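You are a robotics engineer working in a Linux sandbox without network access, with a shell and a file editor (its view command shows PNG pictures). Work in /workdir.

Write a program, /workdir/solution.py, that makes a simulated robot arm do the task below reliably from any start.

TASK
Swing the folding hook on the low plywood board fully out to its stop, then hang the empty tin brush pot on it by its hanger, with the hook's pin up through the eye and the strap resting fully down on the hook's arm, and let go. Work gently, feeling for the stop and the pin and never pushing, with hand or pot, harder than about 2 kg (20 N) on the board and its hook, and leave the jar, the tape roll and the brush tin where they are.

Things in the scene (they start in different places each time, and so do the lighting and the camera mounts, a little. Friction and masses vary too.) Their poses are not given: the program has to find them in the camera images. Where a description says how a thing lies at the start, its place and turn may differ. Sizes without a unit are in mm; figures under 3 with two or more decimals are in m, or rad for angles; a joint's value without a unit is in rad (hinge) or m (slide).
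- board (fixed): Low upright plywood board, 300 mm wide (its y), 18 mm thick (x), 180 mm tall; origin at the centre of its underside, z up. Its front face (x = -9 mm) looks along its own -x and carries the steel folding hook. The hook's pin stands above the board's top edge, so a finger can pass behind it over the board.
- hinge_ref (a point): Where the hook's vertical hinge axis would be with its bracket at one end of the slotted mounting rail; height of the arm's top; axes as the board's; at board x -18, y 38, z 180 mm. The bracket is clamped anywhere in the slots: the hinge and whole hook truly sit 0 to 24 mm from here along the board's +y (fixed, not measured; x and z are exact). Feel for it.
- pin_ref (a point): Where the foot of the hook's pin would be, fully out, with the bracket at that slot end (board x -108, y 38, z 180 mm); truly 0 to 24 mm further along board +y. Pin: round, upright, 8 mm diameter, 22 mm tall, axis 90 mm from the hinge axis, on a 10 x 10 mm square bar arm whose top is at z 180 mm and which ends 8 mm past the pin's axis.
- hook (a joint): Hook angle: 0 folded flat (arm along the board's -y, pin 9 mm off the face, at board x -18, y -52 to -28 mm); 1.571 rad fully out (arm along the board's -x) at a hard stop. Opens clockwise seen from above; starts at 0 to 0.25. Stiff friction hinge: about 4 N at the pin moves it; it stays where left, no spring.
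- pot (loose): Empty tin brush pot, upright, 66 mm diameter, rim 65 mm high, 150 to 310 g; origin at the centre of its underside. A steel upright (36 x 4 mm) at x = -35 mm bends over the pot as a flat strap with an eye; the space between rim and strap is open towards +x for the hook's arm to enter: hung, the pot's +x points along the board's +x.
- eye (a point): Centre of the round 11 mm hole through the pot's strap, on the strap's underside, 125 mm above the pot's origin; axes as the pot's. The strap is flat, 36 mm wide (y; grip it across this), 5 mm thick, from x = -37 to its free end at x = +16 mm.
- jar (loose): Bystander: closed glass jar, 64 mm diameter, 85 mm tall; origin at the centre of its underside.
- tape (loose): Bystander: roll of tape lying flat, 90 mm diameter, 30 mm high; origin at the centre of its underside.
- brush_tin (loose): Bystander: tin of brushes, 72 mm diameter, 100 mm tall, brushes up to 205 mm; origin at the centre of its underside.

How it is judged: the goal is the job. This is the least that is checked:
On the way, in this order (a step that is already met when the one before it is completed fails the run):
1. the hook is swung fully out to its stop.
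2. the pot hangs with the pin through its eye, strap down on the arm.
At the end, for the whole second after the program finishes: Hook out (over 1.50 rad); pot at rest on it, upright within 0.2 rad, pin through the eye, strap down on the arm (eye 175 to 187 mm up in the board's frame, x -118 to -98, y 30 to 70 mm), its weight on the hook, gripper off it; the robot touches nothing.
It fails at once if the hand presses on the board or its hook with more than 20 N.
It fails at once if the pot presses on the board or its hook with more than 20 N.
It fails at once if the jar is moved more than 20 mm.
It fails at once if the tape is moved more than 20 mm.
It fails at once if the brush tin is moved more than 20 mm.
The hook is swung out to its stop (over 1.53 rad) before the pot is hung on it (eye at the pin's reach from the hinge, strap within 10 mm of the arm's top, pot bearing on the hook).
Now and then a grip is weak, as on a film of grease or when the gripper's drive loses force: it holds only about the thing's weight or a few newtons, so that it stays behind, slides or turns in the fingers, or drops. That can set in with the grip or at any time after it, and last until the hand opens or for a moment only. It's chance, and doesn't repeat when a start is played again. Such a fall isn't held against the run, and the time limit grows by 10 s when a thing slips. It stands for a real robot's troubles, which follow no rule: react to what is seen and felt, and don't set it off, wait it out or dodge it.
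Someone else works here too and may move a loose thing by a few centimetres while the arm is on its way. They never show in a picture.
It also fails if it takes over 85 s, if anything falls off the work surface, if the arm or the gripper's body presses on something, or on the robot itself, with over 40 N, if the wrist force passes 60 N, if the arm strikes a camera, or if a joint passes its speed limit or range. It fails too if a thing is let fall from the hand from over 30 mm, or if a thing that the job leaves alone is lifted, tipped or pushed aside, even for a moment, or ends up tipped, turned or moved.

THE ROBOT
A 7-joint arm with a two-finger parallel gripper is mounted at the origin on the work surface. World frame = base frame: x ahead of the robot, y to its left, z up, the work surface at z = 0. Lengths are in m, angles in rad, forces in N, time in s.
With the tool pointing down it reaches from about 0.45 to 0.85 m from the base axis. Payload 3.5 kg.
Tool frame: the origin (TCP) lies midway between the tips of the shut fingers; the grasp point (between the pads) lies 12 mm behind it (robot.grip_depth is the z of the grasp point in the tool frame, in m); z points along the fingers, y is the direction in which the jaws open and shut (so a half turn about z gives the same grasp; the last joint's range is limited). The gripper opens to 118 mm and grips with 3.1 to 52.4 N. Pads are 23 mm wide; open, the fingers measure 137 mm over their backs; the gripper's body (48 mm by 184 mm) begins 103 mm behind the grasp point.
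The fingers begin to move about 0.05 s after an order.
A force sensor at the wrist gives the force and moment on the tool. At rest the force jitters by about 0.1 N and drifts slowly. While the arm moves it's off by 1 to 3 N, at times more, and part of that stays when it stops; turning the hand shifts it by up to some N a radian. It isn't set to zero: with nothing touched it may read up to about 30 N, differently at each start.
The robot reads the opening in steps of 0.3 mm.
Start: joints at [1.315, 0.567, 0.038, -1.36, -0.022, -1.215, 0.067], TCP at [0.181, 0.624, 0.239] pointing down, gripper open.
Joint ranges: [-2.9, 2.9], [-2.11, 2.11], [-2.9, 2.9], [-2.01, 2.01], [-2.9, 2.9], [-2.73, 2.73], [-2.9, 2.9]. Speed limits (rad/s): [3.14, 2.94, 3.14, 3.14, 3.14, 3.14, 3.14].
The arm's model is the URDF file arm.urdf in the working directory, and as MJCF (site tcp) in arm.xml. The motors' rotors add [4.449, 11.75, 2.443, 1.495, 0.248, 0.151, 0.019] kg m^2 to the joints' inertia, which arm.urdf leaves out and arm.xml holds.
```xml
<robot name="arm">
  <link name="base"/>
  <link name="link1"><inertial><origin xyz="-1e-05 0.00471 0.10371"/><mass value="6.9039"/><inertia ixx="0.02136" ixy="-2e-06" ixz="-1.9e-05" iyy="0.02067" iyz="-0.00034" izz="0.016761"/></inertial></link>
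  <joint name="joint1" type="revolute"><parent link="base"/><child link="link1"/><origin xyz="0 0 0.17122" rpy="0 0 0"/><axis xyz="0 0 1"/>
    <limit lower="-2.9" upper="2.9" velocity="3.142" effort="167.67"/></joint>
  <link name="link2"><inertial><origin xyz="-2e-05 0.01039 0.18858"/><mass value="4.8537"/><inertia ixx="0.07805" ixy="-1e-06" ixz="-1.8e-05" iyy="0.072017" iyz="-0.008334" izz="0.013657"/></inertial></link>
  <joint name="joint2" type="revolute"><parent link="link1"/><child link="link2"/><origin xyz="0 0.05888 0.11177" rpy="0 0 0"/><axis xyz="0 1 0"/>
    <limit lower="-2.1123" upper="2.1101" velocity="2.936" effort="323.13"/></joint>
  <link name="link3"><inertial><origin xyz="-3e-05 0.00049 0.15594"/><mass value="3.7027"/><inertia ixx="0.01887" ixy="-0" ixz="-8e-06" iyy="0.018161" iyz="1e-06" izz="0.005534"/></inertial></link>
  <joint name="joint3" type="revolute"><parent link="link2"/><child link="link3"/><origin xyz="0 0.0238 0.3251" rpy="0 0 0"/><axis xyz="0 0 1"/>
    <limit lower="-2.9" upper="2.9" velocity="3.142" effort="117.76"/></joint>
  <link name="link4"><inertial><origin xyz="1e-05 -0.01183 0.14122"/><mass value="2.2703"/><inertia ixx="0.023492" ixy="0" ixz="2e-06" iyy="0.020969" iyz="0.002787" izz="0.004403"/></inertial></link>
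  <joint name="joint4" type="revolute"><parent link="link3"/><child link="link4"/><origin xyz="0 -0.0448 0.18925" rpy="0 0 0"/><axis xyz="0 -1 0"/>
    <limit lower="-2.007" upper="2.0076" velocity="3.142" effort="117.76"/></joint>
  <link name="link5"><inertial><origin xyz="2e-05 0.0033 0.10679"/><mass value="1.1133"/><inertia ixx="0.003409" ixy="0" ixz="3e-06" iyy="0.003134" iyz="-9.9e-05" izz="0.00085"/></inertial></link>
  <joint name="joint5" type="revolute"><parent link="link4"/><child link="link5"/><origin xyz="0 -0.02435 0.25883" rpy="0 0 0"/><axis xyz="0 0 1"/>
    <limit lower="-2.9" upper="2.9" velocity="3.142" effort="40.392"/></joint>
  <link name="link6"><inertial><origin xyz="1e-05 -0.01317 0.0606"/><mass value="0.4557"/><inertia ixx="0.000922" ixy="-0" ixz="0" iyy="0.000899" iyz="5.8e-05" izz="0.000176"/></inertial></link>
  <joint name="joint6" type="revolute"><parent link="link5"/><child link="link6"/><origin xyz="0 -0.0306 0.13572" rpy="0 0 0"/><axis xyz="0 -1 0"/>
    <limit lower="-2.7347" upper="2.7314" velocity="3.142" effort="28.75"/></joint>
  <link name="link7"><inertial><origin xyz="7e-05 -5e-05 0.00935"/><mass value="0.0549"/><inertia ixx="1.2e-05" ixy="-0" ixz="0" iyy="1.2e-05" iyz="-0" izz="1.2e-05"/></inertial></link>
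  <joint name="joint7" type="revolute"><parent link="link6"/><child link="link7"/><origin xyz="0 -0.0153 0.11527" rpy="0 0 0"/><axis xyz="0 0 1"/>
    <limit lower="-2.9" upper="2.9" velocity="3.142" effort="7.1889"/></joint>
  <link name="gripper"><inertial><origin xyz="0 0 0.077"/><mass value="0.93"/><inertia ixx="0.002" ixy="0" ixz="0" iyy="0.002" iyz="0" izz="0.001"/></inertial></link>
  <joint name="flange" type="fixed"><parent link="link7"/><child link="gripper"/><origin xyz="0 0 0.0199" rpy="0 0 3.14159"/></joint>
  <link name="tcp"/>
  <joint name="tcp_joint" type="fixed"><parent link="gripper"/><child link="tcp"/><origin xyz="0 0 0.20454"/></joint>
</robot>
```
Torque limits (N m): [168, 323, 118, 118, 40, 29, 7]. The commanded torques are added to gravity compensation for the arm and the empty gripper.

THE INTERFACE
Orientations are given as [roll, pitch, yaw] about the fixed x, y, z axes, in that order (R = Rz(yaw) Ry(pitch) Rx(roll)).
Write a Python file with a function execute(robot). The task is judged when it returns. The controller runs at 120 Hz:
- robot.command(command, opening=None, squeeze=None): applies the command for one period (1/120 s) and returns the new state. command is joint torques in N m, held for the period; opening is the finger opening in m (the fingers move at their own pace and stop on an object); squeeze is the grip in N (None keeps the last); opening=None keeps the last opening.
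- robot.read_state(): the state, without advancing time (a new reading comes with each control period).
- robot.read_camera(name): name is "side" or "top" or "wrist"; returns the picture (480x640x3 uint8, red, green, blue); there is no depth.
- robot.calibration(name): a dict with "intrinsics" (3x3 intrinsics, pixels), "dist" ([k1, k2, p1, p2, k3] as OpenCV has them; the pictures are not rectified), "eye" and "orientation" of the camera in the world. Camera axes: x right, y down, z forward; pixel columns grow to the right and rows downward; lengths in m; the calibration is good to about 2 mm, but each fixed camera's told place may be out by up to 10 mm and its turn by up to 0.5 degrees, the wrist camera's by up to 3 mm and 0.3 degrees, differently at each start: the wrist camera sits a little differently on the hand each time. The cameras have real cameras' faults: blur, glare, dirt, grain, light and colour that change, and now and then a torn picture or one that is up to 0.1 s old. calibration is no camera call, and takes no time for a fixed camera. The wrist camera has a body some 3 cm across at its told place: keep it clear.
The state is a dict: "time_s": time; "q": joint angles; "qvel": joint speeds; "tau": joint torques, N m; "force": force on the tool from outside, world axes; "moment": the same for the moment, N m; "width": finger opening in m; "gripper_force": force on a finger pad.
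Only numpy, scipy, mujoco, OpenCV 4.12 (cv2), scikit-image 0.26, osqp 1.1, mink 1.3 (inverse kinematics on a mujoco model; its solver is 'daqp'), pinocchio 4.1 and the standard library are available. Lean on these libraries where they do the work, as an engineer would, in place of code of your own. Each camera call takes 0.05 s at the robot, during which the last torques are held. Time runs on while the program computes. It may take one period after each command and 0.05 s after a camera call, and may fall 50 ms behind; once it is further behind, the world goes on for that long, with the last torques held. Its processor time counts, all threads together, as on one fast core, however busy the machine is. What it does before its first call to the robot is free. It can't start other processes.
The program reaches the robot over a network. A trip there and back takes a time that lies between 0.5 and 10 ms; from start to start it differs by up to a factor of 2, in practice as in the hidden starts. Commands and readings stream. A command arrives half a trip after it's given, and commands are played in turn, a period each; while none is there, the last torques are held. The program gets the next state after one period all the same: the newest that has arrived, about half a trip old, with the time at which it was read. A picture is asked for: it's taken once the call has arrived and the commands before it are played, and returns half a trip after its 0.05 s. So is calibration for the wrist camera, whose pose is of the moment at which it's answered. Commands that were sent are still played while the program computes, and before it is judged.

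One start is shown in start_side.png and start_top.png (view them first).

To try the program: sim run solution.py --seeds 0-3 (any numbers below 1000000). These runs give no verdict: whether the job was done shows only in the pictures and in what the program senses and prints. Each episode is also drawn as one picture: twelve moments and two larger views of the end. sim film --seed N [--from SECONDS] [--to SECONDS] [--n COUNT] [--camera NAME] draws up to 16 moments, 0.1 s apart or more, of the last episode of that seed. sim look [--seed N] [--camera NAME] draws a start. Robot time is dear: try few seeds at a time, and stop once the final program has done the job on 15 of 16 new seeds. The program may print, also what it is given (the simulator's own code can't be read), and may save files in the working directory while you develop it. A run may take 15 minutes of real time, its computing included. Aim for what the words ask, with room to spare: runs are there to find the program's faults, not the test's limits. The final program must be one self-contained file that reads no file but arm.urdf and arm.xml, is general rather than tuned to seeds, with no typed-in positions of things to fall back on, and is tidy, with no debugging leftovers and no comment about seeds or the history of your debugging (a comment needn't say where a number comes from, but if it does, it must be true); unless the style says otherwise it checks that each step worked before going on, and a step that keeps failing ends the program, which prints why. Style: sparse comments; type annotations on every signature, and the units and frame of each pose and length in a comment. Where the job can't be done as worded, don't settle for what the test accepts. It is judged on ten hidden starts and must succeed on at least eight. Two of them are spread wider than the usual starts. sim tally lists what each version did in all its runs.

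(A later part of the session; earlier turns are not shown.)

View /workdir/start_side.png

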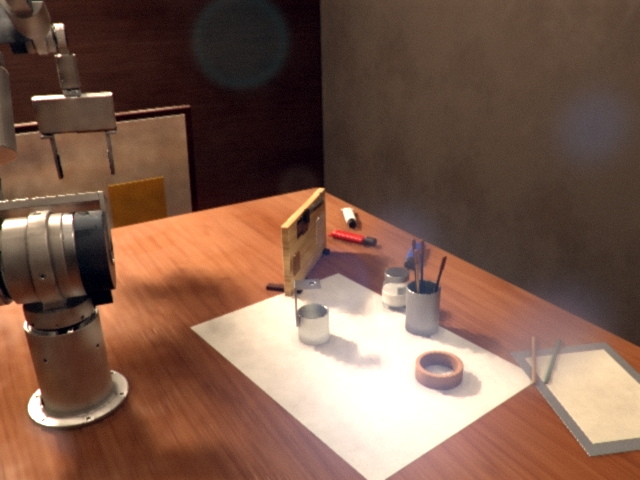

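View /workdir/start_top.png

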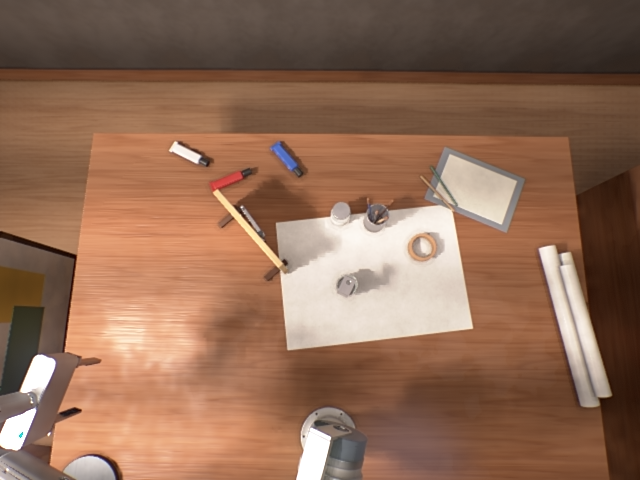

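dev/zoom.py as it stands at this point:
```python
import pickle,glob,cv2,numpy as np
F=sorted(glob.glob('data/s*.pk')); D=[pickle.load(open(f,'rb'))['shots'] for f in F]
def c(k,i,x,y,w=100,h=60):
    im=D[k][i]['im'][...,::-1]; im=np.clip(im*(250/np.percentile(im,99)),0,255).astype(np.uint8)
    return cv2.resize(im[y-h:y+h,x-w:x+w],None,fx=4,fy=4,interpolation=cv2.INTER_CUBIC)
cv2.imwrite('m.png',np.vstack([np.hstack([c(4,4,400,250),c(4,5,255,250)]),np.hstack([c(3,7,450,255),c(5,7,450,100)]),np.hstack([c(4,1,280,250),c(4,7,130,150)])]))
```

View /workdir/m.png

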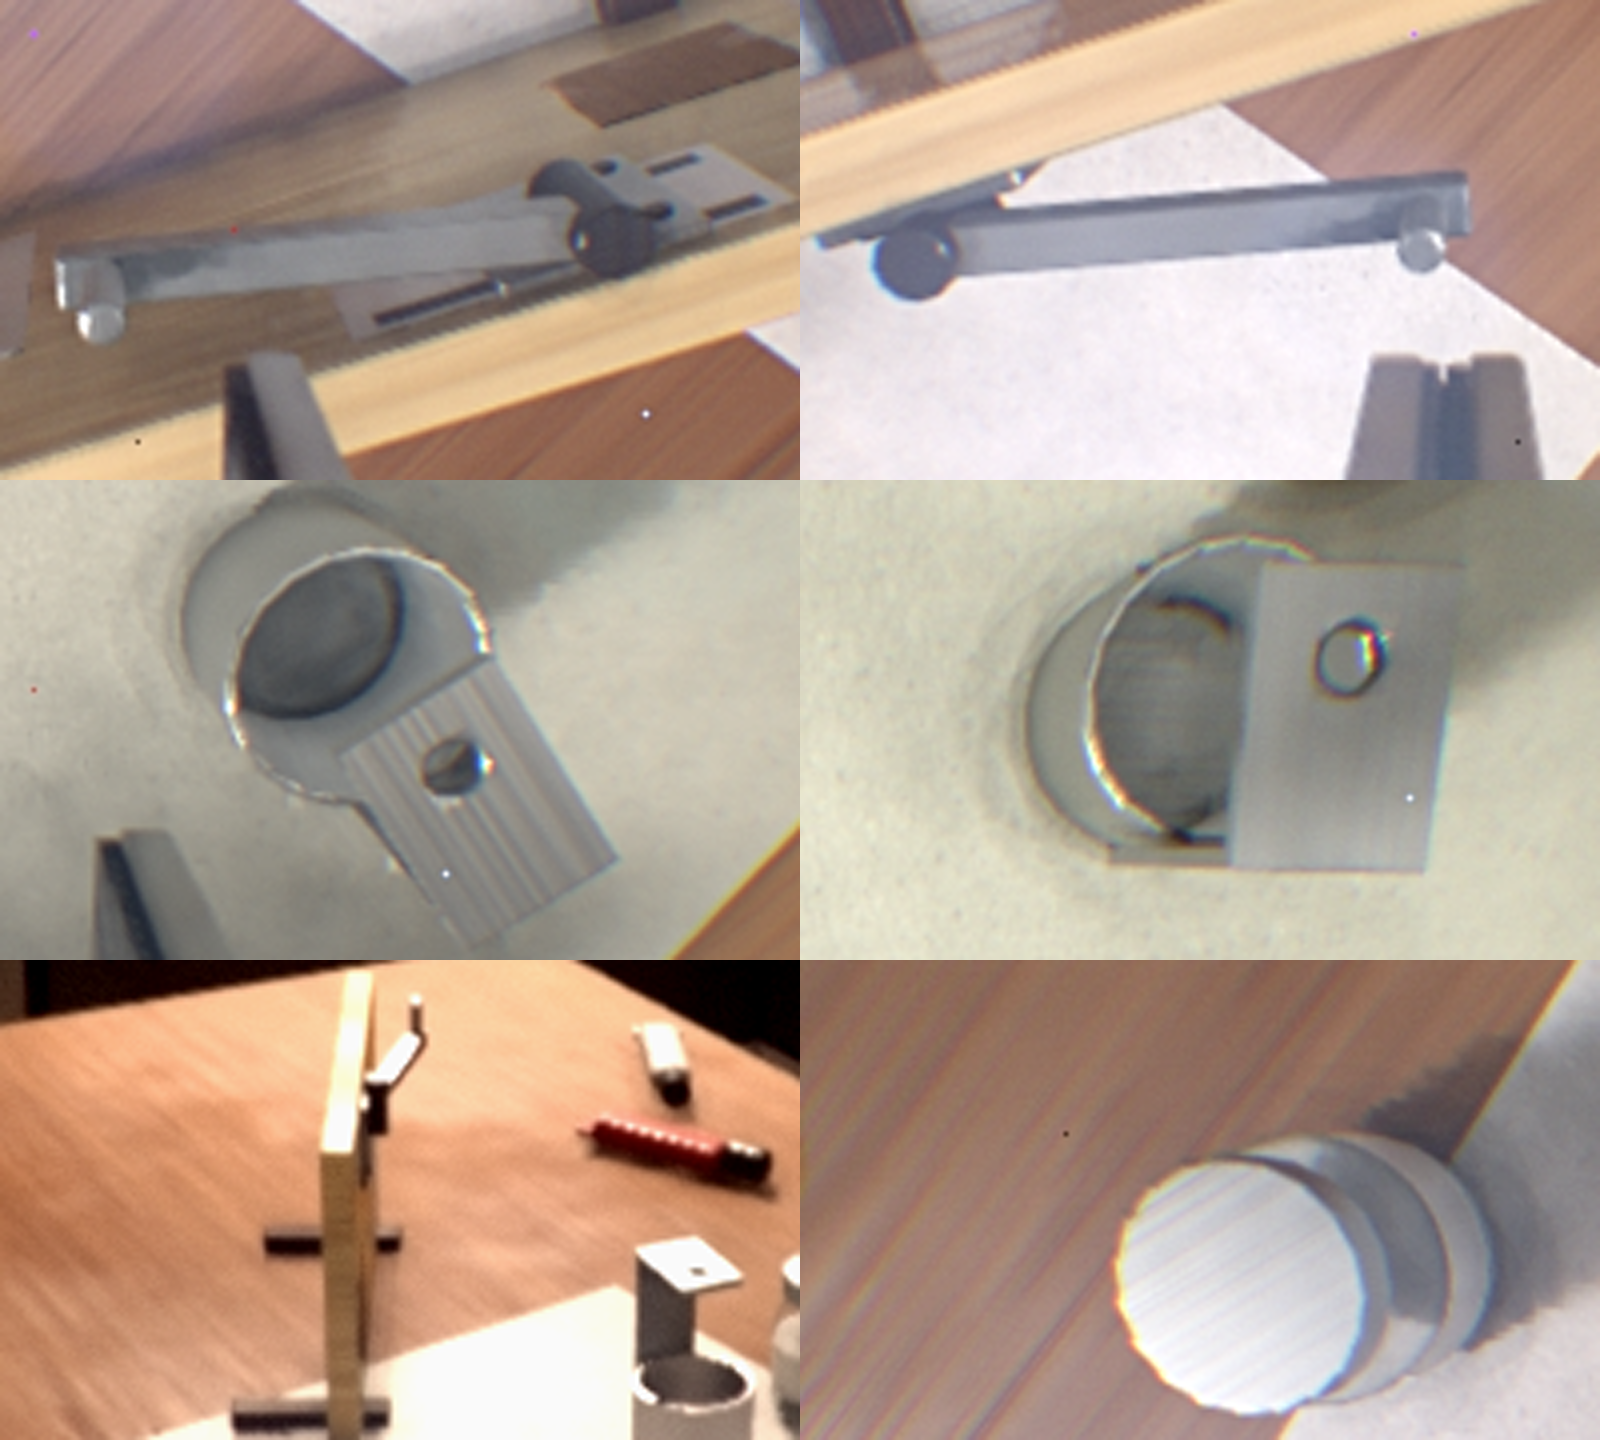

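```bash
cd /workdir; cat > dev/y.py <<'E'
import cv2,numpy as np
def Y(im):
    f=cv2.GaussianBlur(im.astype(np.float32),(0,0),0.8); b,g,r=cv2.split(f)
    y=((g-b)-0.7*(r-g))/(np.median(g))
    return np.clip(100+y*500,0,255).astype(np.uint8)
ims=[Y(cv2.imread(f'pics/look_{i}.png'))[110:400,130:530] for i in range(5,17)]
cv2.imwrite('m.png',np.vstack([np.hstack(ims[i:i+4]) for i in (0,4,8)]))
E
python dev/y.py
```

View /workdir/m.png

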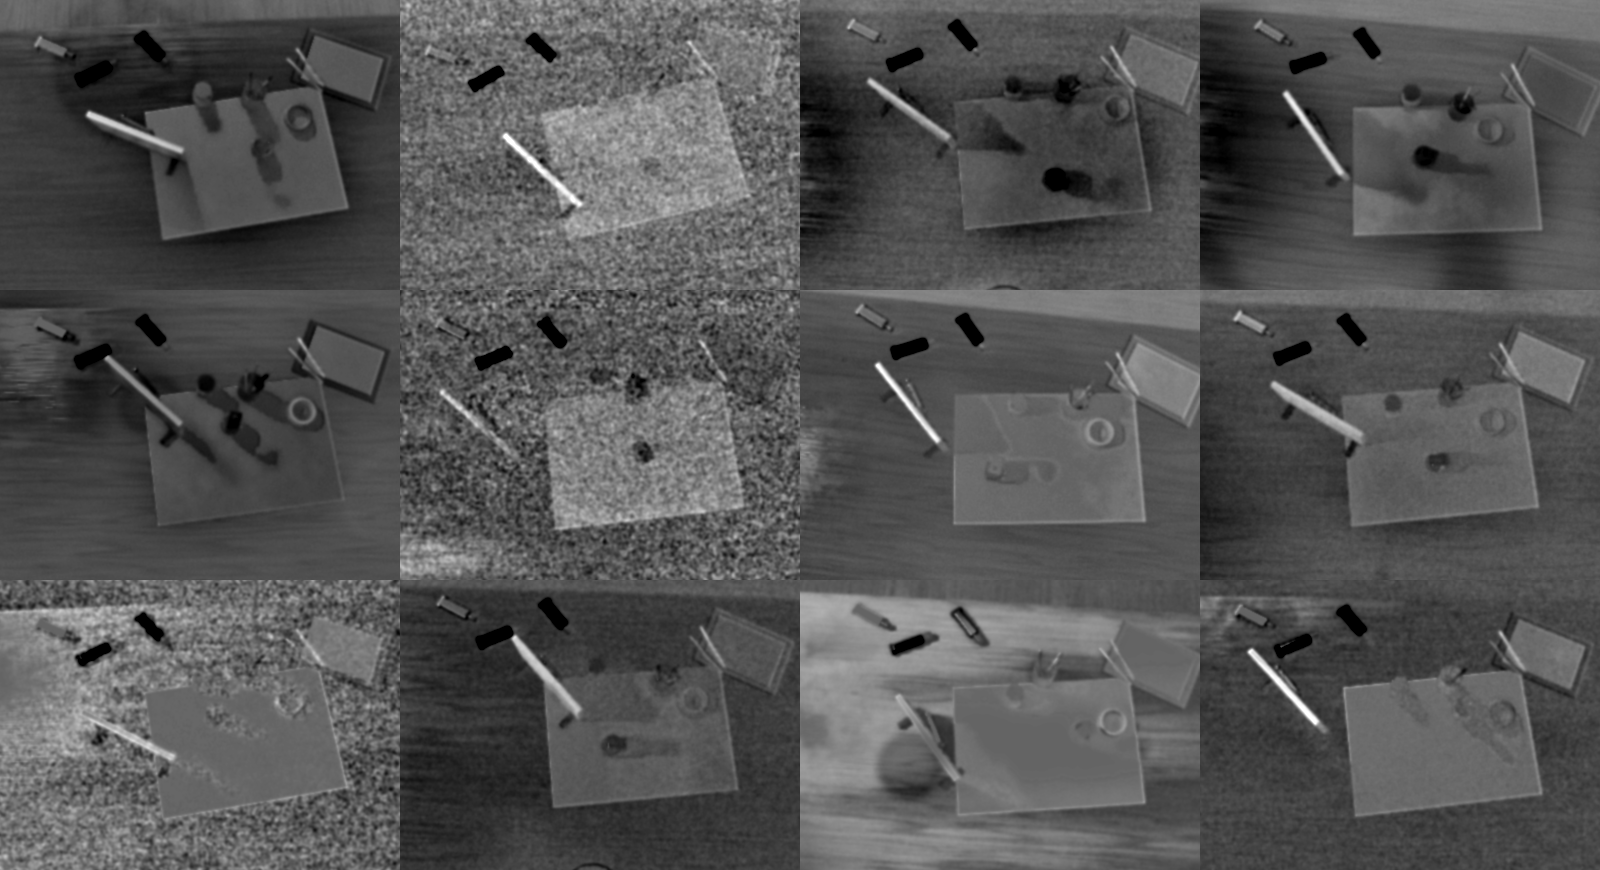

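```bash
cd /workdir; cat > dev/p0_head.py <<'E'
"""Swing the folding hook out to its stop and hang the brush pot on its pin.

Units are m, rad, s and N unless a comment says otherwise. A Pose is a 4x4 transform;
a "place" is (x, y, yaw) of a thing standing on the work surface, in the world frame.
"""
from typing import Any, Callable, Sequence

import cv2
import mujoco
import numpy as np
from scipy.ndimage import map_coordinates
from scipy.optimize import least_squares
from scipy.spatial.transform import Rotation
from skimage.graph import route_through_array

Array = np.ndarray
Pose = np.ndarray
Edges = np.ndarray  # n x 3 x 3: point (m), tangent, normal of the face that must look at the camera

DT = 1 / 120
UP = np.array([0.0, 0.0, 1.0])

# Board and hook: m, board frame.
BOARD_WIDTH, BOARD_THICKNESS, BOARD_TOP = 0.300, 0.018, 0.180
HINGE_X, HINGE_Y, SLOT_TRAVEL = -0.018, 0.038, 0.024
PIN_REACH, PIN_RADIUS, PIN_TOP = 0.090, 0.004, 0.202
BAR_SIDE, BAR_END = 0.010, 0.098
KNUCKLE_RADIUS, KNUCKLE_TOP = 0.007, 0.184
HOOK_OUT = np.pi / 2

# Pot: m, pot frame.
POT_RADIUS, POT_RIM = 0.033, 0.065
STRAP_BACK, STRAP_FRONT, STRAP_WIDTH = -0.037, 0.016, 0.036
STRAP_UNDER, STRAP_TOP, EYE_RADIUS = 0.125, 0.130, 0.0055

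E
cat > dev/p1_vision.py <<'E'

class Failure(Exception):
    """A step could not be done; the message says why."""


# ---------------------------------------------------------------- geometry

def wrap(angle: float) -> float:
    return (angle + np.pi) % (2 * np.pi) - np.pi


def pose_of(position: Sequence[float], rotvec: Sequence[float]) -> Pose:
    pose = np.eye(4)
    pose[:3, :3] = cv2.Rodrigues(np.array(rotvec, float))[0]
    pose[:3, 3] = position
    return pose


def standing(place: Sequence[float]) -> Pose:
    return pose_of([place[0], place[1], 0], [0, 0, place[2]])


def at(pose: Pose, x: float, y: float, z: float) -> Array:
    """The point (x, y, z) of the frame `pose`, in the frame that pose is given in; m."""
    return pose[:3, :3] @ [x, y, z] + pose[:3, 3]


def yaw_of(pose: Pose) -> float:
    return float(np.arctan2(pose[1, 0], pose[0, 0]))


def hook_pose(board: Sequence[float], slot: float, angle: float) -> Pose:
    """World pose of the hook: origin on the work surface under the hinge, x along its arm."""
    return standing(board) @ standing([HINGE_X, HINGE_Y + slot, -np.pi / 2 - angle])


def moved(edges: Edges, pose: Pose) -> Edges:
    out = edges @ pose[:3, :3].T
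    out[:, 0] += pose[:3, 3]
    return out


def line(start: Sequence[float], end: Sequence[float], count: int,
         face: Sequence[float] = UP) -> Edges:
    run = np.subtract(end, start)
    points = start + np.outer((np.arange(count) + 0.5) / count, run)
    return np.stack(np.broadcast_arrays(points, run / np.linalg.norm(run), face), axis=1)


def circle(x: float, z: float, radius: float, count: int, wall: int = 0) -> Edges:
    """Level circle about (x, 0, z); with wall +1 or -1, the foot of an outer or inner wall."""
    turn = np.arange(count) * 2 * np.pi / count
    radial = np.stack([np.cos(turn), np.sin(turn), 0 * turn], axis=1)
    face = wall * radial if wall else UP
    return np.stack(np.broadcast_arrays([x, 0, z] + radius * radial, np.cross(UP, radial), face), axis=1)


def rectangle(x0: float, x1: float, width: float, z: float, counts: tuple[int, int],
              foot: bool = False) -> Edges:
    """Level rectangle centred on y = 0; with foot, the lower outline of a block."""
    corners = np.array([[x0, -width / 2, z], [x1, -width / 2, z], [x1, width / 2, z], [x0, width / 2, z]])
    faces = [[0, -1, 0], [1, 0, 0], [0, 1, 0], [-1, 0, 0]] if foot else [UP] * 4
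    return np.concatenate([line(corners[i], corners[(i + 1) % 4], counts[i % 2], faces[i]) for i in range(4)])


BOARD_EDGES = rectangle(-BOARD_THICKNESS / 2, BOARD_THICKNESS / 2, BOARD_WIDTH, BOARD_TOP, (10, 50))
HOOK_EDGES = np.concatenate([
    rectangle(0.010, BAR_END, BAR_SIDE, BOARD_TOP, (22, 5))[:-5],
    rectangle(0.010, BAR_END, BAR_SIDE, BOARD_TOP - BAR_SIDE, (22, 5), foot=True)[:-5],
    circle(PIN_REACH, PIN_TOP, PIN_RADIUS, 16),
    circle(0, KNUCKLE_TOP, KNUCKLE_RADIUS, 16)])
STRAP_EDGES = np.concatenate([
    rectangle(STRAP_BACK, STRAP_FRONT, STRAP_WIDTH, STRAP_TOP, (24, 18)),
    rectangle(STRAP_BACK, STRAP_FRONT, STRAP_WIDTH, STRAP_UNDER, (24, 18), foot=True)[:-18],
    circle(0, STRAP_TOP, EYE_RADIUS, 24)])
POT_EDGES = np.concatenate([STRAP_EDGES, circle(0, POT_RIM, POT_RADIUS, 40)])


# ---------------------------------------------------------------- vision

class View:
    """An undistorted picture and the world pose of the camera that took it."""

    def __init__(self, image: Array, intrinsics: Array, camera: Pose, valid: Array | None = None) -> None:
        self.intrinsics, self.camera = intrinsics, camera
        self.valid = np.ones(image.shape[:2], np.float32) if valid is None else valid
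        smooth = cv2.GaussianBlur(image.astype(np.float32), (0, 0), 0.8)
        level = cv2.blur(smooth @ np.full(3, 1 / 3, np.float32), (25, 25))
        self.image = smooth / (level + np.median(level[::8, ::8]))[..., None]
        self.energy = gradient_tensor(self.image) * self.valid[..., None]

    def project(self, edges: Edges, camera: Pose | None = None) -> tuple[Array, Array, Array]:
        """Pixels, unit image normals and visibility of edges given in the world frame."""
        camera = self.camera if camera is None else camera
        offset = edges[:, 0] - camera[:3, 3]
        to_image = camera[:3, :3] @ self.intrinsics.T
        point, tangent = offset @ to_image, edges[:, 1] @ to_image
        pixels = point[:, :2] / point[:, 2:]
        along = tangent[:, :2] - pixels * tangent[:, 2:]
        normals = along[:, ::-1] * [-1, 1] / np.linalg.norm(along, axis=1, keepdims=True)
        facing = np.sum(offset * edges[:, 2], axis=1) < -0.15 * np.linalg.norm(offset, axis=1)
        return pixels, normals, facing & (point[:, 2] > 0) & (sample(self.valid, pixels) > 0.99)

    def plan(self, corner: Array, size: int, step: float, z: float) -> tuple[Array, Array]:
        """Picture and validity on the level plane at height z: columns along world x, rows along y."""
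        plane = np.array([[step, 0, corner[0]], [0, step, corner[1]], [0, 0, z]])
        plane[:, 2] -= self.camera[:3, 3]
        homography = self.intrinsics @ self.camera[:3, :3].T @ plane
        flags = cv2.INTER_LINEAR | cv2.WARP_INVERSE_MAP
        image, valid = (cv2.warpPerspective(layer, homography, (size, size), flags=flags)
                        for layer in (self.image, self.valid))
        return image, cv2.erode(valid, np.ones((5, 5))) > 0.99

    def support(self, edges: Edges) -> Array:
        """Per edge point: near 1 where the picture has an edge of that direction, 0 if unseen."""
        pixels, normals, seen = self.project(edges)
        total, cos2, sin2 = (sample(self.energy[..., k], pixels) for k in range(3))
        nx, ny = normals.T
        return seen * (cos2 * (nx * nx - ny * ny) + sin2 * 2 * nx * ny) / (total + EDGE_FLOOR ** 2)


EDGE_FLOOR = 0.012  # relative brightness change per pixel at which an edge counts half


def sample(layer: Array, pixels: Array) -> Array:
    return map_coordinates(layer, [pixels[..., 1], pixels[..., 0]], order=1)


def gradient_tensor(image: Array) -> Array:
    """Squared colour gradient and its double-angle (cos, sin) parts."""
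    gx, gy = (cv2.Sobel(image, -1, *order, scale=1 / 8) for order in ((1, 0), (0, 1)))
    xx, yy, xy = (cv2.transform(product, np.ones((1, 3))) for product in (gx * gx, gy * gy, gx * gy))
    return cv2.merge([xx + yy, xx - yy, 2 * xy])


def edge_map(views: Sequence[View], corner: Array, size: int, step: float, z: float) -> Array:
    """Saturated edge directions on the level plane at height z, averaged over the views."""
    total = np.zeros((size, size, 2), np.float32)
    for view in views:
        image, valid = view.plan(corner, size, step, z)
        tensor = gradient_tensor(image)
        pixels_per_cell = step * view.intrinsics[0, 0] / (view.camera[2, 3] - z)
        total += tensor[..., 1:] * (valid / (tensor[..., 0] + (EDGE_FLOOR * pixels_per_cell) ** 2))[..., None]
    return total / len(views)


def edge_kernel(edges: Edges, radius: int, step: float) -> Array:
    kernel = np.zeros((2 * radius + 1, 2 * radius + 1, 2), np.float32)
    tx, ty = edges[:, 1, 0], edges[:, 1, 1]
    weights = np.stack([ty * ty - tx * tx, -2 * tx * ty], axis=1)
    cells = edges[:, 0, :2] / step + radius
    for shift in ((0, 0), (0, 1), (1, 0), (1, 1)):
        cell = np.floor(cells).astype(int) + shift
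        share = np.prod(1 - np.abs(cells - cell), axis=1, keepdims=True)
        np.add.at(kernel, (cell[:, 1], cell[:, 0]), weights * share)
    return kernel


def search(views: Sequence[View], edges: Edges, centre: Sequence[float], span: float, step: float,
           yaws: Sequence[float], bonus: Callable[[Array, Array, float], Array] | None = None,
           ) -> tuple[Array, float]:
    """Best place, and its score, for a standing thing within span of centre (world x, y).

    bonus(x, y, yaw) adds to the score over the grid of places tried."""
    edges = edges[edges[:, 2, 2] > 0.5]
    radius = int(np.hypot(edges[:, 0, 0], edges[:, 0, 1]).max() / step) + 2
    half = int(span / step)
    corner = np.array(centre[:2]) - (half + radius) * step
    maps = {z: edge_map(views, corner, 2 * (half + radius) + 1, step, z) for z in set(edges[:, 0, 2])}
    x, y = np.meshgrid(*(c + step * np.arange(-half, half + 1) for c in centre[:2]))
    best, best_score = np.zeros(3), -np.inf
    for yaw in yaws:
        turned = moved(edges, standing([0, 0, yaw]))
        scores = sum(cv2.matchTemplate(layer, edge_kernel(turned[edges[:, 0, 2] == z], radius, step), cv2.TM_CCORR)
                     for z, layer in maps.items()) / len(edges)
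        if bonus is not None:
            scores = scores + bonus(x, y, yaw)
        cell = np.unravel_index(np.argmax(scores), scores.shape)
        if scores[cell] > best_score:
            best, best_score = np.array([x[cell], y[cell], yaw]), float(scores[cell])
    return best, best_score


def nearest_edges(view: View, edges: Edges, camera: Pose, reach: float) -> tuple[Array, Array, Array]:
    """Image edge within reach (pixels) across each model point: its pixel, normal and weight."""
    pixels, normals, seen = view.project(edges, camera)
    offsets = np.arange(-reach - 0.5, reach + 0.6, 0.5)
    probes = pixels[:, None] + offsets[:, None] * normals[:, None]
    total, cos2, sin2 = (sample(view.energy[..., k], probes) for k in range(3))
    nx, ny = normals.T[..., None]
    across = np.sqrt(np.maximum(cos2 * (nx * nx - ny * ny) + sin2 * 2 * nx * ny, 0))
    left, middle, right = across[:, :-2], across[:, 1:-1], across[:, 2:]
    strength = middle / (middle + EDGE_FLOOR) * (middle > left) * (middle >= right)
    pick = np.arange(len(pixels)), np.argmax(strength * np.exp(-(offsets[1:-1] / reach) ** 2), axis=1)
    bend = np.maximum(2 * middle[pick] - left[pick] - right[pick], 1e-9)
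    offset = offsets[1:-1][pick[1]] + 0.5 * np.clip((right[pick] - left[pick]) / (2 * bend), -0.5, 0.5)
    return pixels + offset[:, None] * normals, normals, seen * strength[pick]


def fit(views: Sequence[View], model: Callable[[Array, int], tuple[Edges, Pose]], start: Sequence[float],
        spread: Sequence[float], reaches: Sequence[float] = (4, 2.5, 1.5, 1.5)) -> Array:
    """Parameters that lay the model on the pictures' edges, within about spread of start.

    model(parameters, view index) gives the edges and the camera pose, both in the world frame."""
    start, spread = np.array(start, float), np.array(spread, float)

    def residuals(scaled: Array, matches: list[tuple[Array, Array, Array]]) -> Array:
        parts = [scaled]
        for index, (view, (found, normals, weights)) in enumerate(zip(views, matches)):
            edges, camera = model(start + scaled * spread, index)
            point = (edges[:, 0] - camera[:3, 3]) @ camera[:3, :3] @ view.intrinsics.T
            parts.append(weights * np.sum((point[:, :2] / point[:, 2:] - found) * normals, axis=1) / 0.5)
        return np.concatenate(parts)

    scaled = np.zeros(len(start))
    for reach in reaches:
        matches = [nearest_edges(view, *model(start + scaled * spread, index), reach)
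                   for index, view in enumerate(views)]
        scaled = least_squares(residuals, scaled, loss="soft_l1", args=(matches,), max_nfev=6).x
    return start + scaled * spread


def match_quality(views: Sequence[View], edges: Edges) -> float:
    """Mean support of the visible points among edges (world frame)."""
    seen = sum(view.project(edges)[2].sum() for view in views)
    return float(sum(view.support(edges).sum() for view in views) / max(seen, len(edges) / 3))


def board_from_above(view: View) -> tuple[Array, float]:
    """Rough place of the board, up to a half turn, from its straight, pale yellow top edge."""
    centre, span, step, radius = np.array([0.5, 0.0]), 0.5, 0.004, 45  # the arm's reach: m, world; cells
    half = int(span / step) + radius
    image, valid = view.plan(centre - half * step, 2 * half + 1, step, BOARD_TOP)
    yellow = (image @ np.array([-0.7, 1.7, -1.0], np.float32)) * valid
    u, v = np.meshgrid(*[step * np.arange(-radius, radius + 1)] * 2)

    def yellow_bar(x: Array, y: Array, yaw: float) -> Array:
        across, along = u * np.cos(yaw) + v * np.sin(yaw), v * np.cos(yaw) - u * np.sin(yaw)
        means = []
        for offset in (0, -BOARD_THICKNESS, BOARD_THICKNESS):
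            strip = (np.abs(across - offset) < 0.006) & (np.abs(along) < BOARD_WIDTH / 2)
            means.append(cv2.matchTemplate(yellow, strip.astype(np.float32) / int(strip.sum()), cv2.TM_CCORR))
        return np.clip(6 * (means[0] - np.maximum(means[1], means[2])), -0.3, 0.6)

    return search([view], BOARD_EDGES, centre, span, step, np.arange(0, np.pi, 0.035), yellow_bar)


def find_hook(views: Sequence[View], board: Array, angles: Sequence[float]) -> tuple[float, float, float]:
    """Score, slot offset (m) and angle of the best hook on the board's front face."""
    trials = [(slot, angle) for slot in np.arange(-0.003, SLOT_TRAVEL + 0.004, 0.001) for angle in angles]
    edges = np.concatenate([moved(HOOK_EDGES, hook_pose(board, *trial)) for trial in trials])
    scores = sum(view.support(edges) for view in views).reshape(len(trials), -1).mean(axis=1) / len(views)
    return float(scores.max()), *trials[int(np.argmax(scores))]

E
cat > dev/vis.py <<'E'
import pickle,glob,time
exec(open('dev/p0_head.py').read()+open('dev/p1_vision.py').read())
np.set_printoptions(precision=4,suppress=True,linewidth=170)
cv2.setNumThreads(1)
def mk(s):
    c=s['cal']; T=np.eye(4); T[:3,:3]=Rotation.from_euler('xyz',c['orientation']).as_matrix(); T[:3,3]=c['eye']
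    K=c['intrinsics']; im=cv2.undistort(s['im'],K,c['dist']); valid=None
    if s['name']=='wrist':
        valid=np.zeros((480,640),np.float32); valid[4:405,4:-4]=1
        H=np.eye(4);H[:3,:3]=s['R'];H[:3,3]=s['p']; M=np.linalg.inv(T)@H
        for sg in(-1,1):
            P=np.array([[x,sg*(s['width']/2+y),z,1] for x in(-.014,.014) for y in(-.003,.013) for z in(.003,-.11)])@M.T
            p=P[:,:3]@K.T; cv2.fillConvexPoly(valid,cv2.convexHull((p[:,:2]/p[:,2:]).astype(np.int32)),0)
    v=View(im,K,T,valid); v.raw=im; return v
def draw(v,E,cam=None,crop=None,z=1):
    im=np.clip(v.raw[...,::-1]*(250/np.percentile(v.raw,99)),0,255).astype(np.uint8)
    p,n,s=v.project(E,cam)
    o=np.zeros(2)
    if crop:
        c=p.mean(0).astype(int); o=c-np.array(crop)//2
        im=cv2.warpAffine(im,np.array([[1.,0,-o[0]],[0,1,-o[1]]]),crop)
    im=cv2.resize(im,None,fx=z,fy=z,interpolation=cv2.INTER_CUBIC)
    for q in ((p[s]-o+.5)*z-.5): cv2.circle(im,tuple(np.round(q).astype(int).tolist()),1,(0,255,0),-1)
    return im
def grid(ims,n,fn='m.png'):
    ims=list(ims)
    while len(ims)%n: ims.append(ims[0]*0)
    cv2.imwrite(fn,np.vstack([np.hstack(ims[i:i+n]) for i in range(0,len(ims),n)]))
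E
cat > dev/t1.py <<'E'
exec(open('dev/vis.py').read())
ims=[]
for f in sorted(glob.glob('data/s*.pk')):
    S=pickle.load(open(f,'rb'))['shots']; t=time.process_time(); V=[mk(s) for s in S]; t1=time.process_time()
    b0,sc=board_from_above(V[0]); t2=time.process_time()
    W=V[3:6]
    b,s2=search(W[:1],BOARD_EDGES,b0,0.04,0.0015,b0[2]+np.arange(-.08,.081,.008)); t3=time.process_time()
    b=fit(W[:1],lambda p,i:(moved(BOARD_EDGES,standing(p)),W[0].camera),b,[.005,.005,.02])
    h=[find_hook(W[:1],b+[0,0,k],np.arange(-.03,.3,.01)) for k in (0,np.pi)]; t4=time.process_time()
    m=lambda p,i:(np.concatenate([moved(BOARD_EDGES,standing(p)),moved(HOOK_EDGES,hook_pose(p[:3],p[3],p[4]))]),W[i].camera@pose_of(p[5:8],p[8:]))
    p=fit(W,m,[*b,*h[0][1:],0,0,0,0,0,0],[.005,.005,.02,.003,.03,.002,.002,.002,.004,.004,.004],(10,7,4,2.5,1.5,1.5)); t5=time.process_time()
    print(b0,round(sc,2),b,round(s2,2),np.array(h).ravel(),'\n  ',p,np.diff([t,t1,t2,t3,t4,t5]))
    for i in (1,2): ims.append(draw(W[i],m(p,i)[0][120:],m(p,i)[1],(160,90),3))
grid(ims,4)
E
python dev/t1.py
```

View /workdir/m.png

```text
[0.56  0.208 2.73 ] 1.35 [0.5654 0.192  2.7209] 0.57 [ 0.4374  0.007   0.1     0.3028  0.001  -0.03  ] 
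   [ 0.5676  0.191   2.7247  0.0081  0.0938  0.0019 -0.0005 -0.0026  0.0011  0.0005 -0.0008] [0.5284 2.0424 0.2193 1.3496 0.5066]
[0.644 0.164 2.38 ] 1.18 [0.6427 0.1593 2.389 ] 0.62 [ 0.4619 -0.003   0.09    0.2914  0.015   0.03  ] 
   [ 0.6443  0.1626  2.379   0.001   0.0971  0.009   0.0044  0.0001  0.0081 -0.0278 -0.0025] [0.5101 1.9471 0.2007 1.0683 0.6504]
[0.552 0.34  2.45 ] 1.2 [0.5576 0.3405 2.4403] 0.82 [ 0.6009  0.024   0.15    0.276   0.008  -0.03  ] 
   [ 0.5576  0.3416  2.4377  0.024   0.1616 -0.0007  0.0002 -0.0005  0.0012 -0.0004  0.0007] [0.2149 2.0282 0.2085 1.1144 0.5425]
[0.472 0.176 2.31 ] 1.42 [0.4632 0.1723 2.2921] 0.58 [ 0.4684  0.015   0.19    0.1902  0.019  -0.03  ] 
   [ 0.4637  0.1744  2.2955  0.0178  0.2029  0.0013 -0.0034 -0.0103 -0.007  -0.0063 -0.0013] [0.2067 2.3712 0.2318 1.0957 0.6449]
[0.512 0.216 2.625] 0.9 [0.5046 0.2111 2.639 ] 0.82 [ 0.4954  0.017   0.23    0.3     0.021  -0.03  ] 
   [ 0.5026  0.2123  2.6402  0.0175  0.2325 -0.0011 -0.0007 -0.0017 -0.0063 -0.0011  0.0003] [0.2439 2.0997 0.2254 1.0455 0.511 ]
[0.468 0.224 2.275] 0.92 [0.4763 0.2206 2.261 ] 0.71 [ 0.5293  0.002   0.23    0.22    0.024  -0.03  ] 
   [ 0.4768  0.2237  2.2632  0.0035  0.2392  0.0006 -0.0029 -0.0036 -0.0065 -0.0074 -0.0008] [0.2147 1.8191 0.2091 0.9469 0.6191]
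[0.632 0.34  2.345] 1.47 [0.6296 0.3357 2.3378] 0.66 [ 0.4586  0.008   0.06    0.2698  0.001  -0.03  ] 
   [ 0.6279  0.3354  2.3375  0.0027  0.0634  0.0002  0.0018 -0.0088  0.0023  0.0008  0.0006] [0.2039 1.9891 0.2191 1.0528 0.6251]
```

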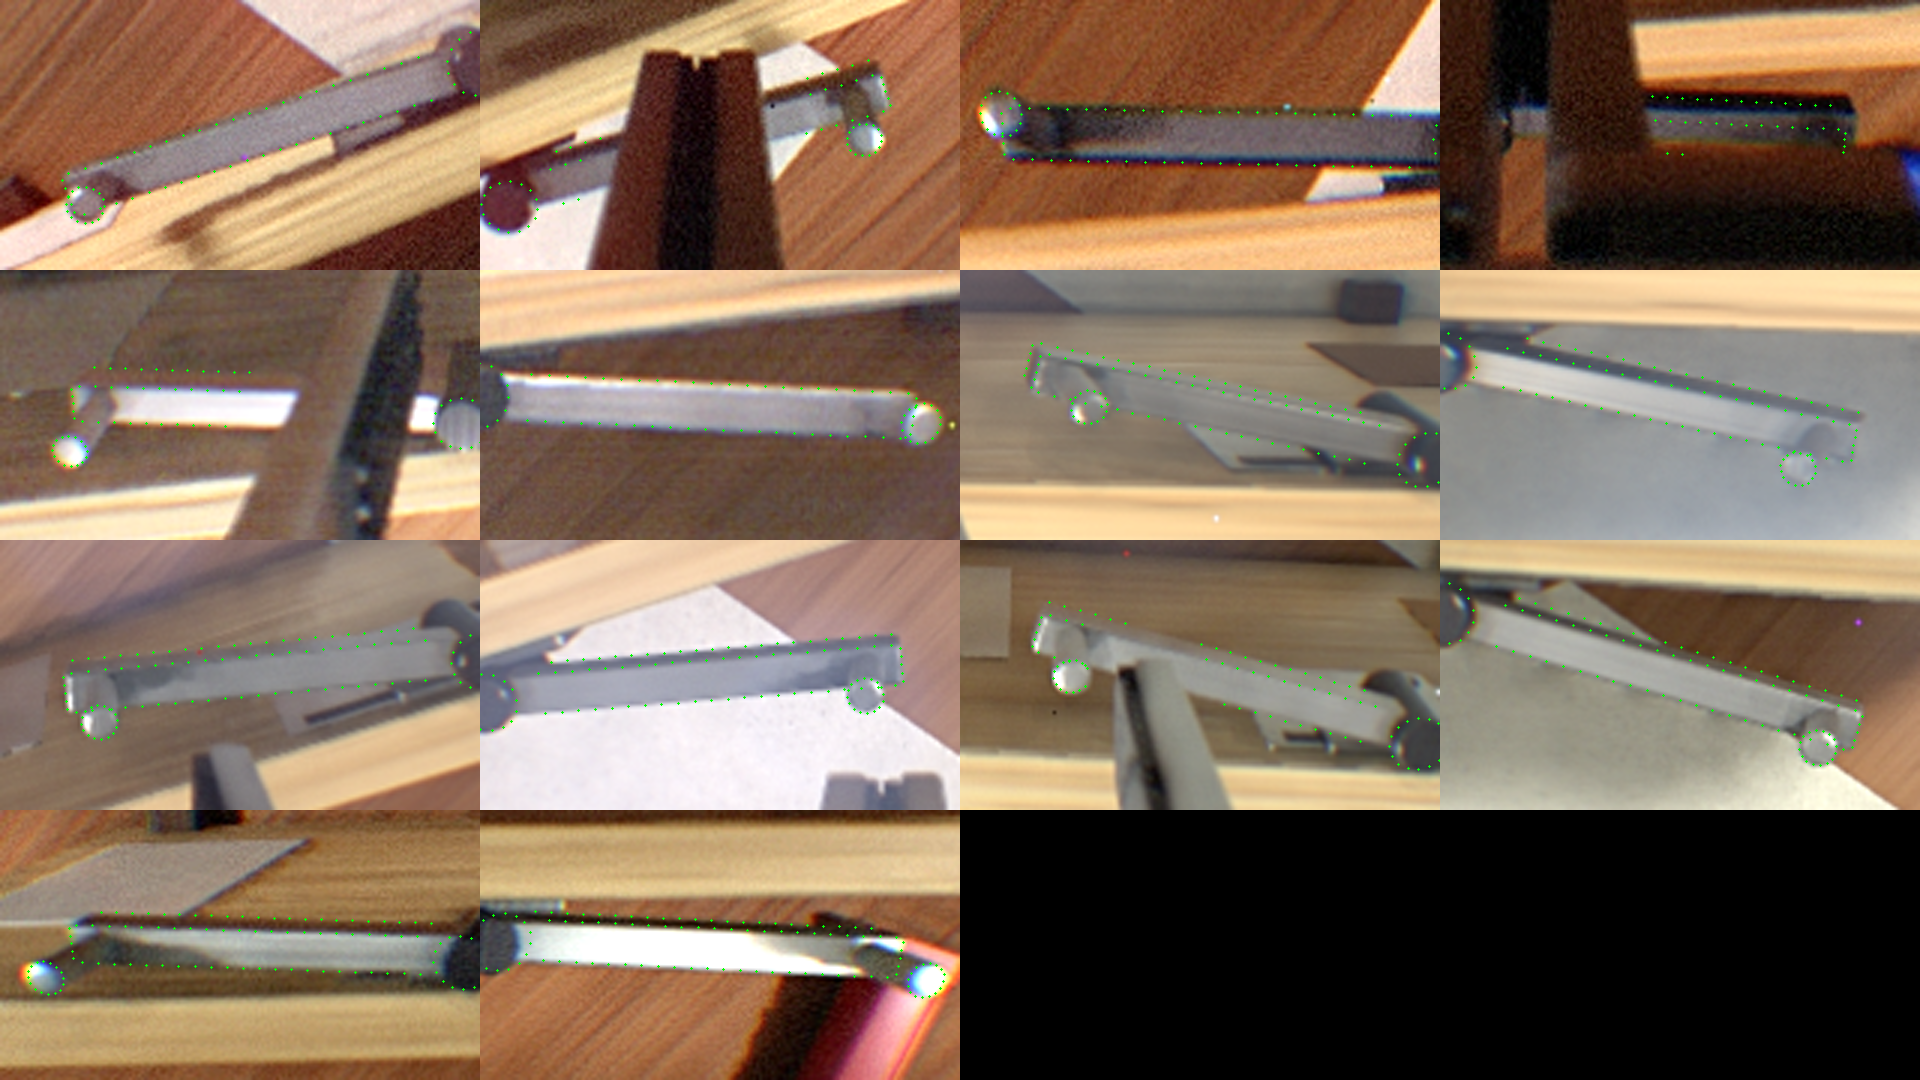

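```bash
cd /workdir; cat > dev/t2.py <<'E'
exec(open('dev/vis.py').read())
ims=[]
for f in sorted(glob.glob('data/s*.pk')):
    S=pickle.load(open(f,'rb'))['shots']; W=[mk(s) for s in S[6:8]]; t=time.process_time()
    p,sc=search(W,POT_EDGES,[.6,-.08],.3,.0025,np.arange(0,6.28,.1)); t1=time.process_time()
    p=fit(W,lambda p,i:(moved(POT_EDGES,standing(p)),W[i].camera),p,[.003,.003,.05])
    E=[moved(POT_EDGES,standing(p))]
    print('pot',p,round(sc,2),round(match_quality(W,E[0]),2),t1-t)
    taken=[p]
    for n,r,z in(('tape',.045,.03),('tin',.036,.1),('jar',.030,.085)):
        bonus=lambda x,y,yaw:-1.*np.any([np.hypot(x-a[0],y-a[1])<.055 for a in taken],0)
        c,sc=search(W,circle(0,z,r,60),[.6,-.08],.3,.0025,[0],bonus)
        q=fit(W,lambda p,i:(moved(circle(0,p[2],p[3],60),standing([p[0],p[1],0])),W[i].camera),[c[0],c[1],z,r],[.003,.003,.003,.003])
        taken.append(c); c2,sc2=search(W,circle(0,z,r,60),[.6,-.08],.3,.0025,[0],bonus)
        print('   ',n,q,round(sc,2),'next',round(sc2,2)); E.append(moved(circle(0,z,r,30),standing(c)))
    ims.append(draw(W[0],np.concatenate(E))[:330])
grid(ims,3)
E
python dev/t2.py
```

View /workdir/m.png

```text
pot [ 0.5352 -0.1933  5.4997] 0.53 0.66 2.514160194
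    tape [ 0.6311 -0.3118  0.0313  0.0443] 0.47 next 0.38
    tin [ 0.7119 -0.0229  0.0862  0.0379] 0.43 next 0.33
    jar [ 0.6931 -0.1702  0.0494  0.0323] 0.38 next 0.3
pot [ 0.5776 -0.1065  6.0604] 0.65 0.72 2.4470677940000005
    tape [ 0.6184 -0.3404  0.0297  0.0435] 0.42 next 0.41
    tin [ 0.6952 -0.0385  0.0906  0.0365] 0.42 next 0.41
    jar [ 0.541  -0.1596  0.0549  0.0323] 0.45 next 0.43
pot [ 0.4935 -0.132   0.4469] 0.4 0.67 2.217143114999999
    tape [0.7434 0.0014 0.0133 0.0471] 0.4 next 0.4
    tin [ 0.6895 -0.1186  0.0997  0.0356] 0.49 next 0.37
    jar [ 0.6474 -0.3096  0.0849  0.0308] 0.37 next 0.28
pot [ 0.4502 -0.1446  6.0863] 0.35 0.62 2.482584234000001
    tape [ 0.6022 -0.28    0.0296  0.0453] 0.61 next 0.27
    tin [0.6692 0.0098 0.0903 0.0371] 0.31 next 0.29
    jar [ 0.4676 -0.2138  0.085   0.0296] 0.36 next 0.34
pot [ 0.576  -0.0521  4.5966] 0.51 0.71 2.374138347999999
    tape [ 0.6182 -0.2985  0.031   0.0444] 0.54 next 0.33
    tin [ 0.6937 -0.0258  0.0986  0.0354] 0.34 next 0.32
    jar [ 0.5608 -0.1211  0.0825  0.0293] 0.36 next 0.34
pot [ 0.5404 -0.2481  5.4492] 0.52 0.7 2.620135830999999
    tape [ 0.5815 -0.3419  0.0306  0.044 ] 0.49 next 0.33
    tin [ 0.6471 -0.0379  0.0923  0.0357] 0.41 next 0.39
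    jar [ 0.7076 -0.1186  0.0657  0.0324] 0.33 next 0.27
pot [ 0.5982 -0.205   0.6751] 0.48 0.65 2.676875283000001
    tape [ 0.5856 -0.3305  0.0292  0.0458] 0.56 next 0.34
    tin [ 0.6611 -0.0142  0.0917  0.0362] 0.42 next 0.42
    jar [ 0.6765 -0.1529  0.0755  0.0313] 0.5 next 0.28
```

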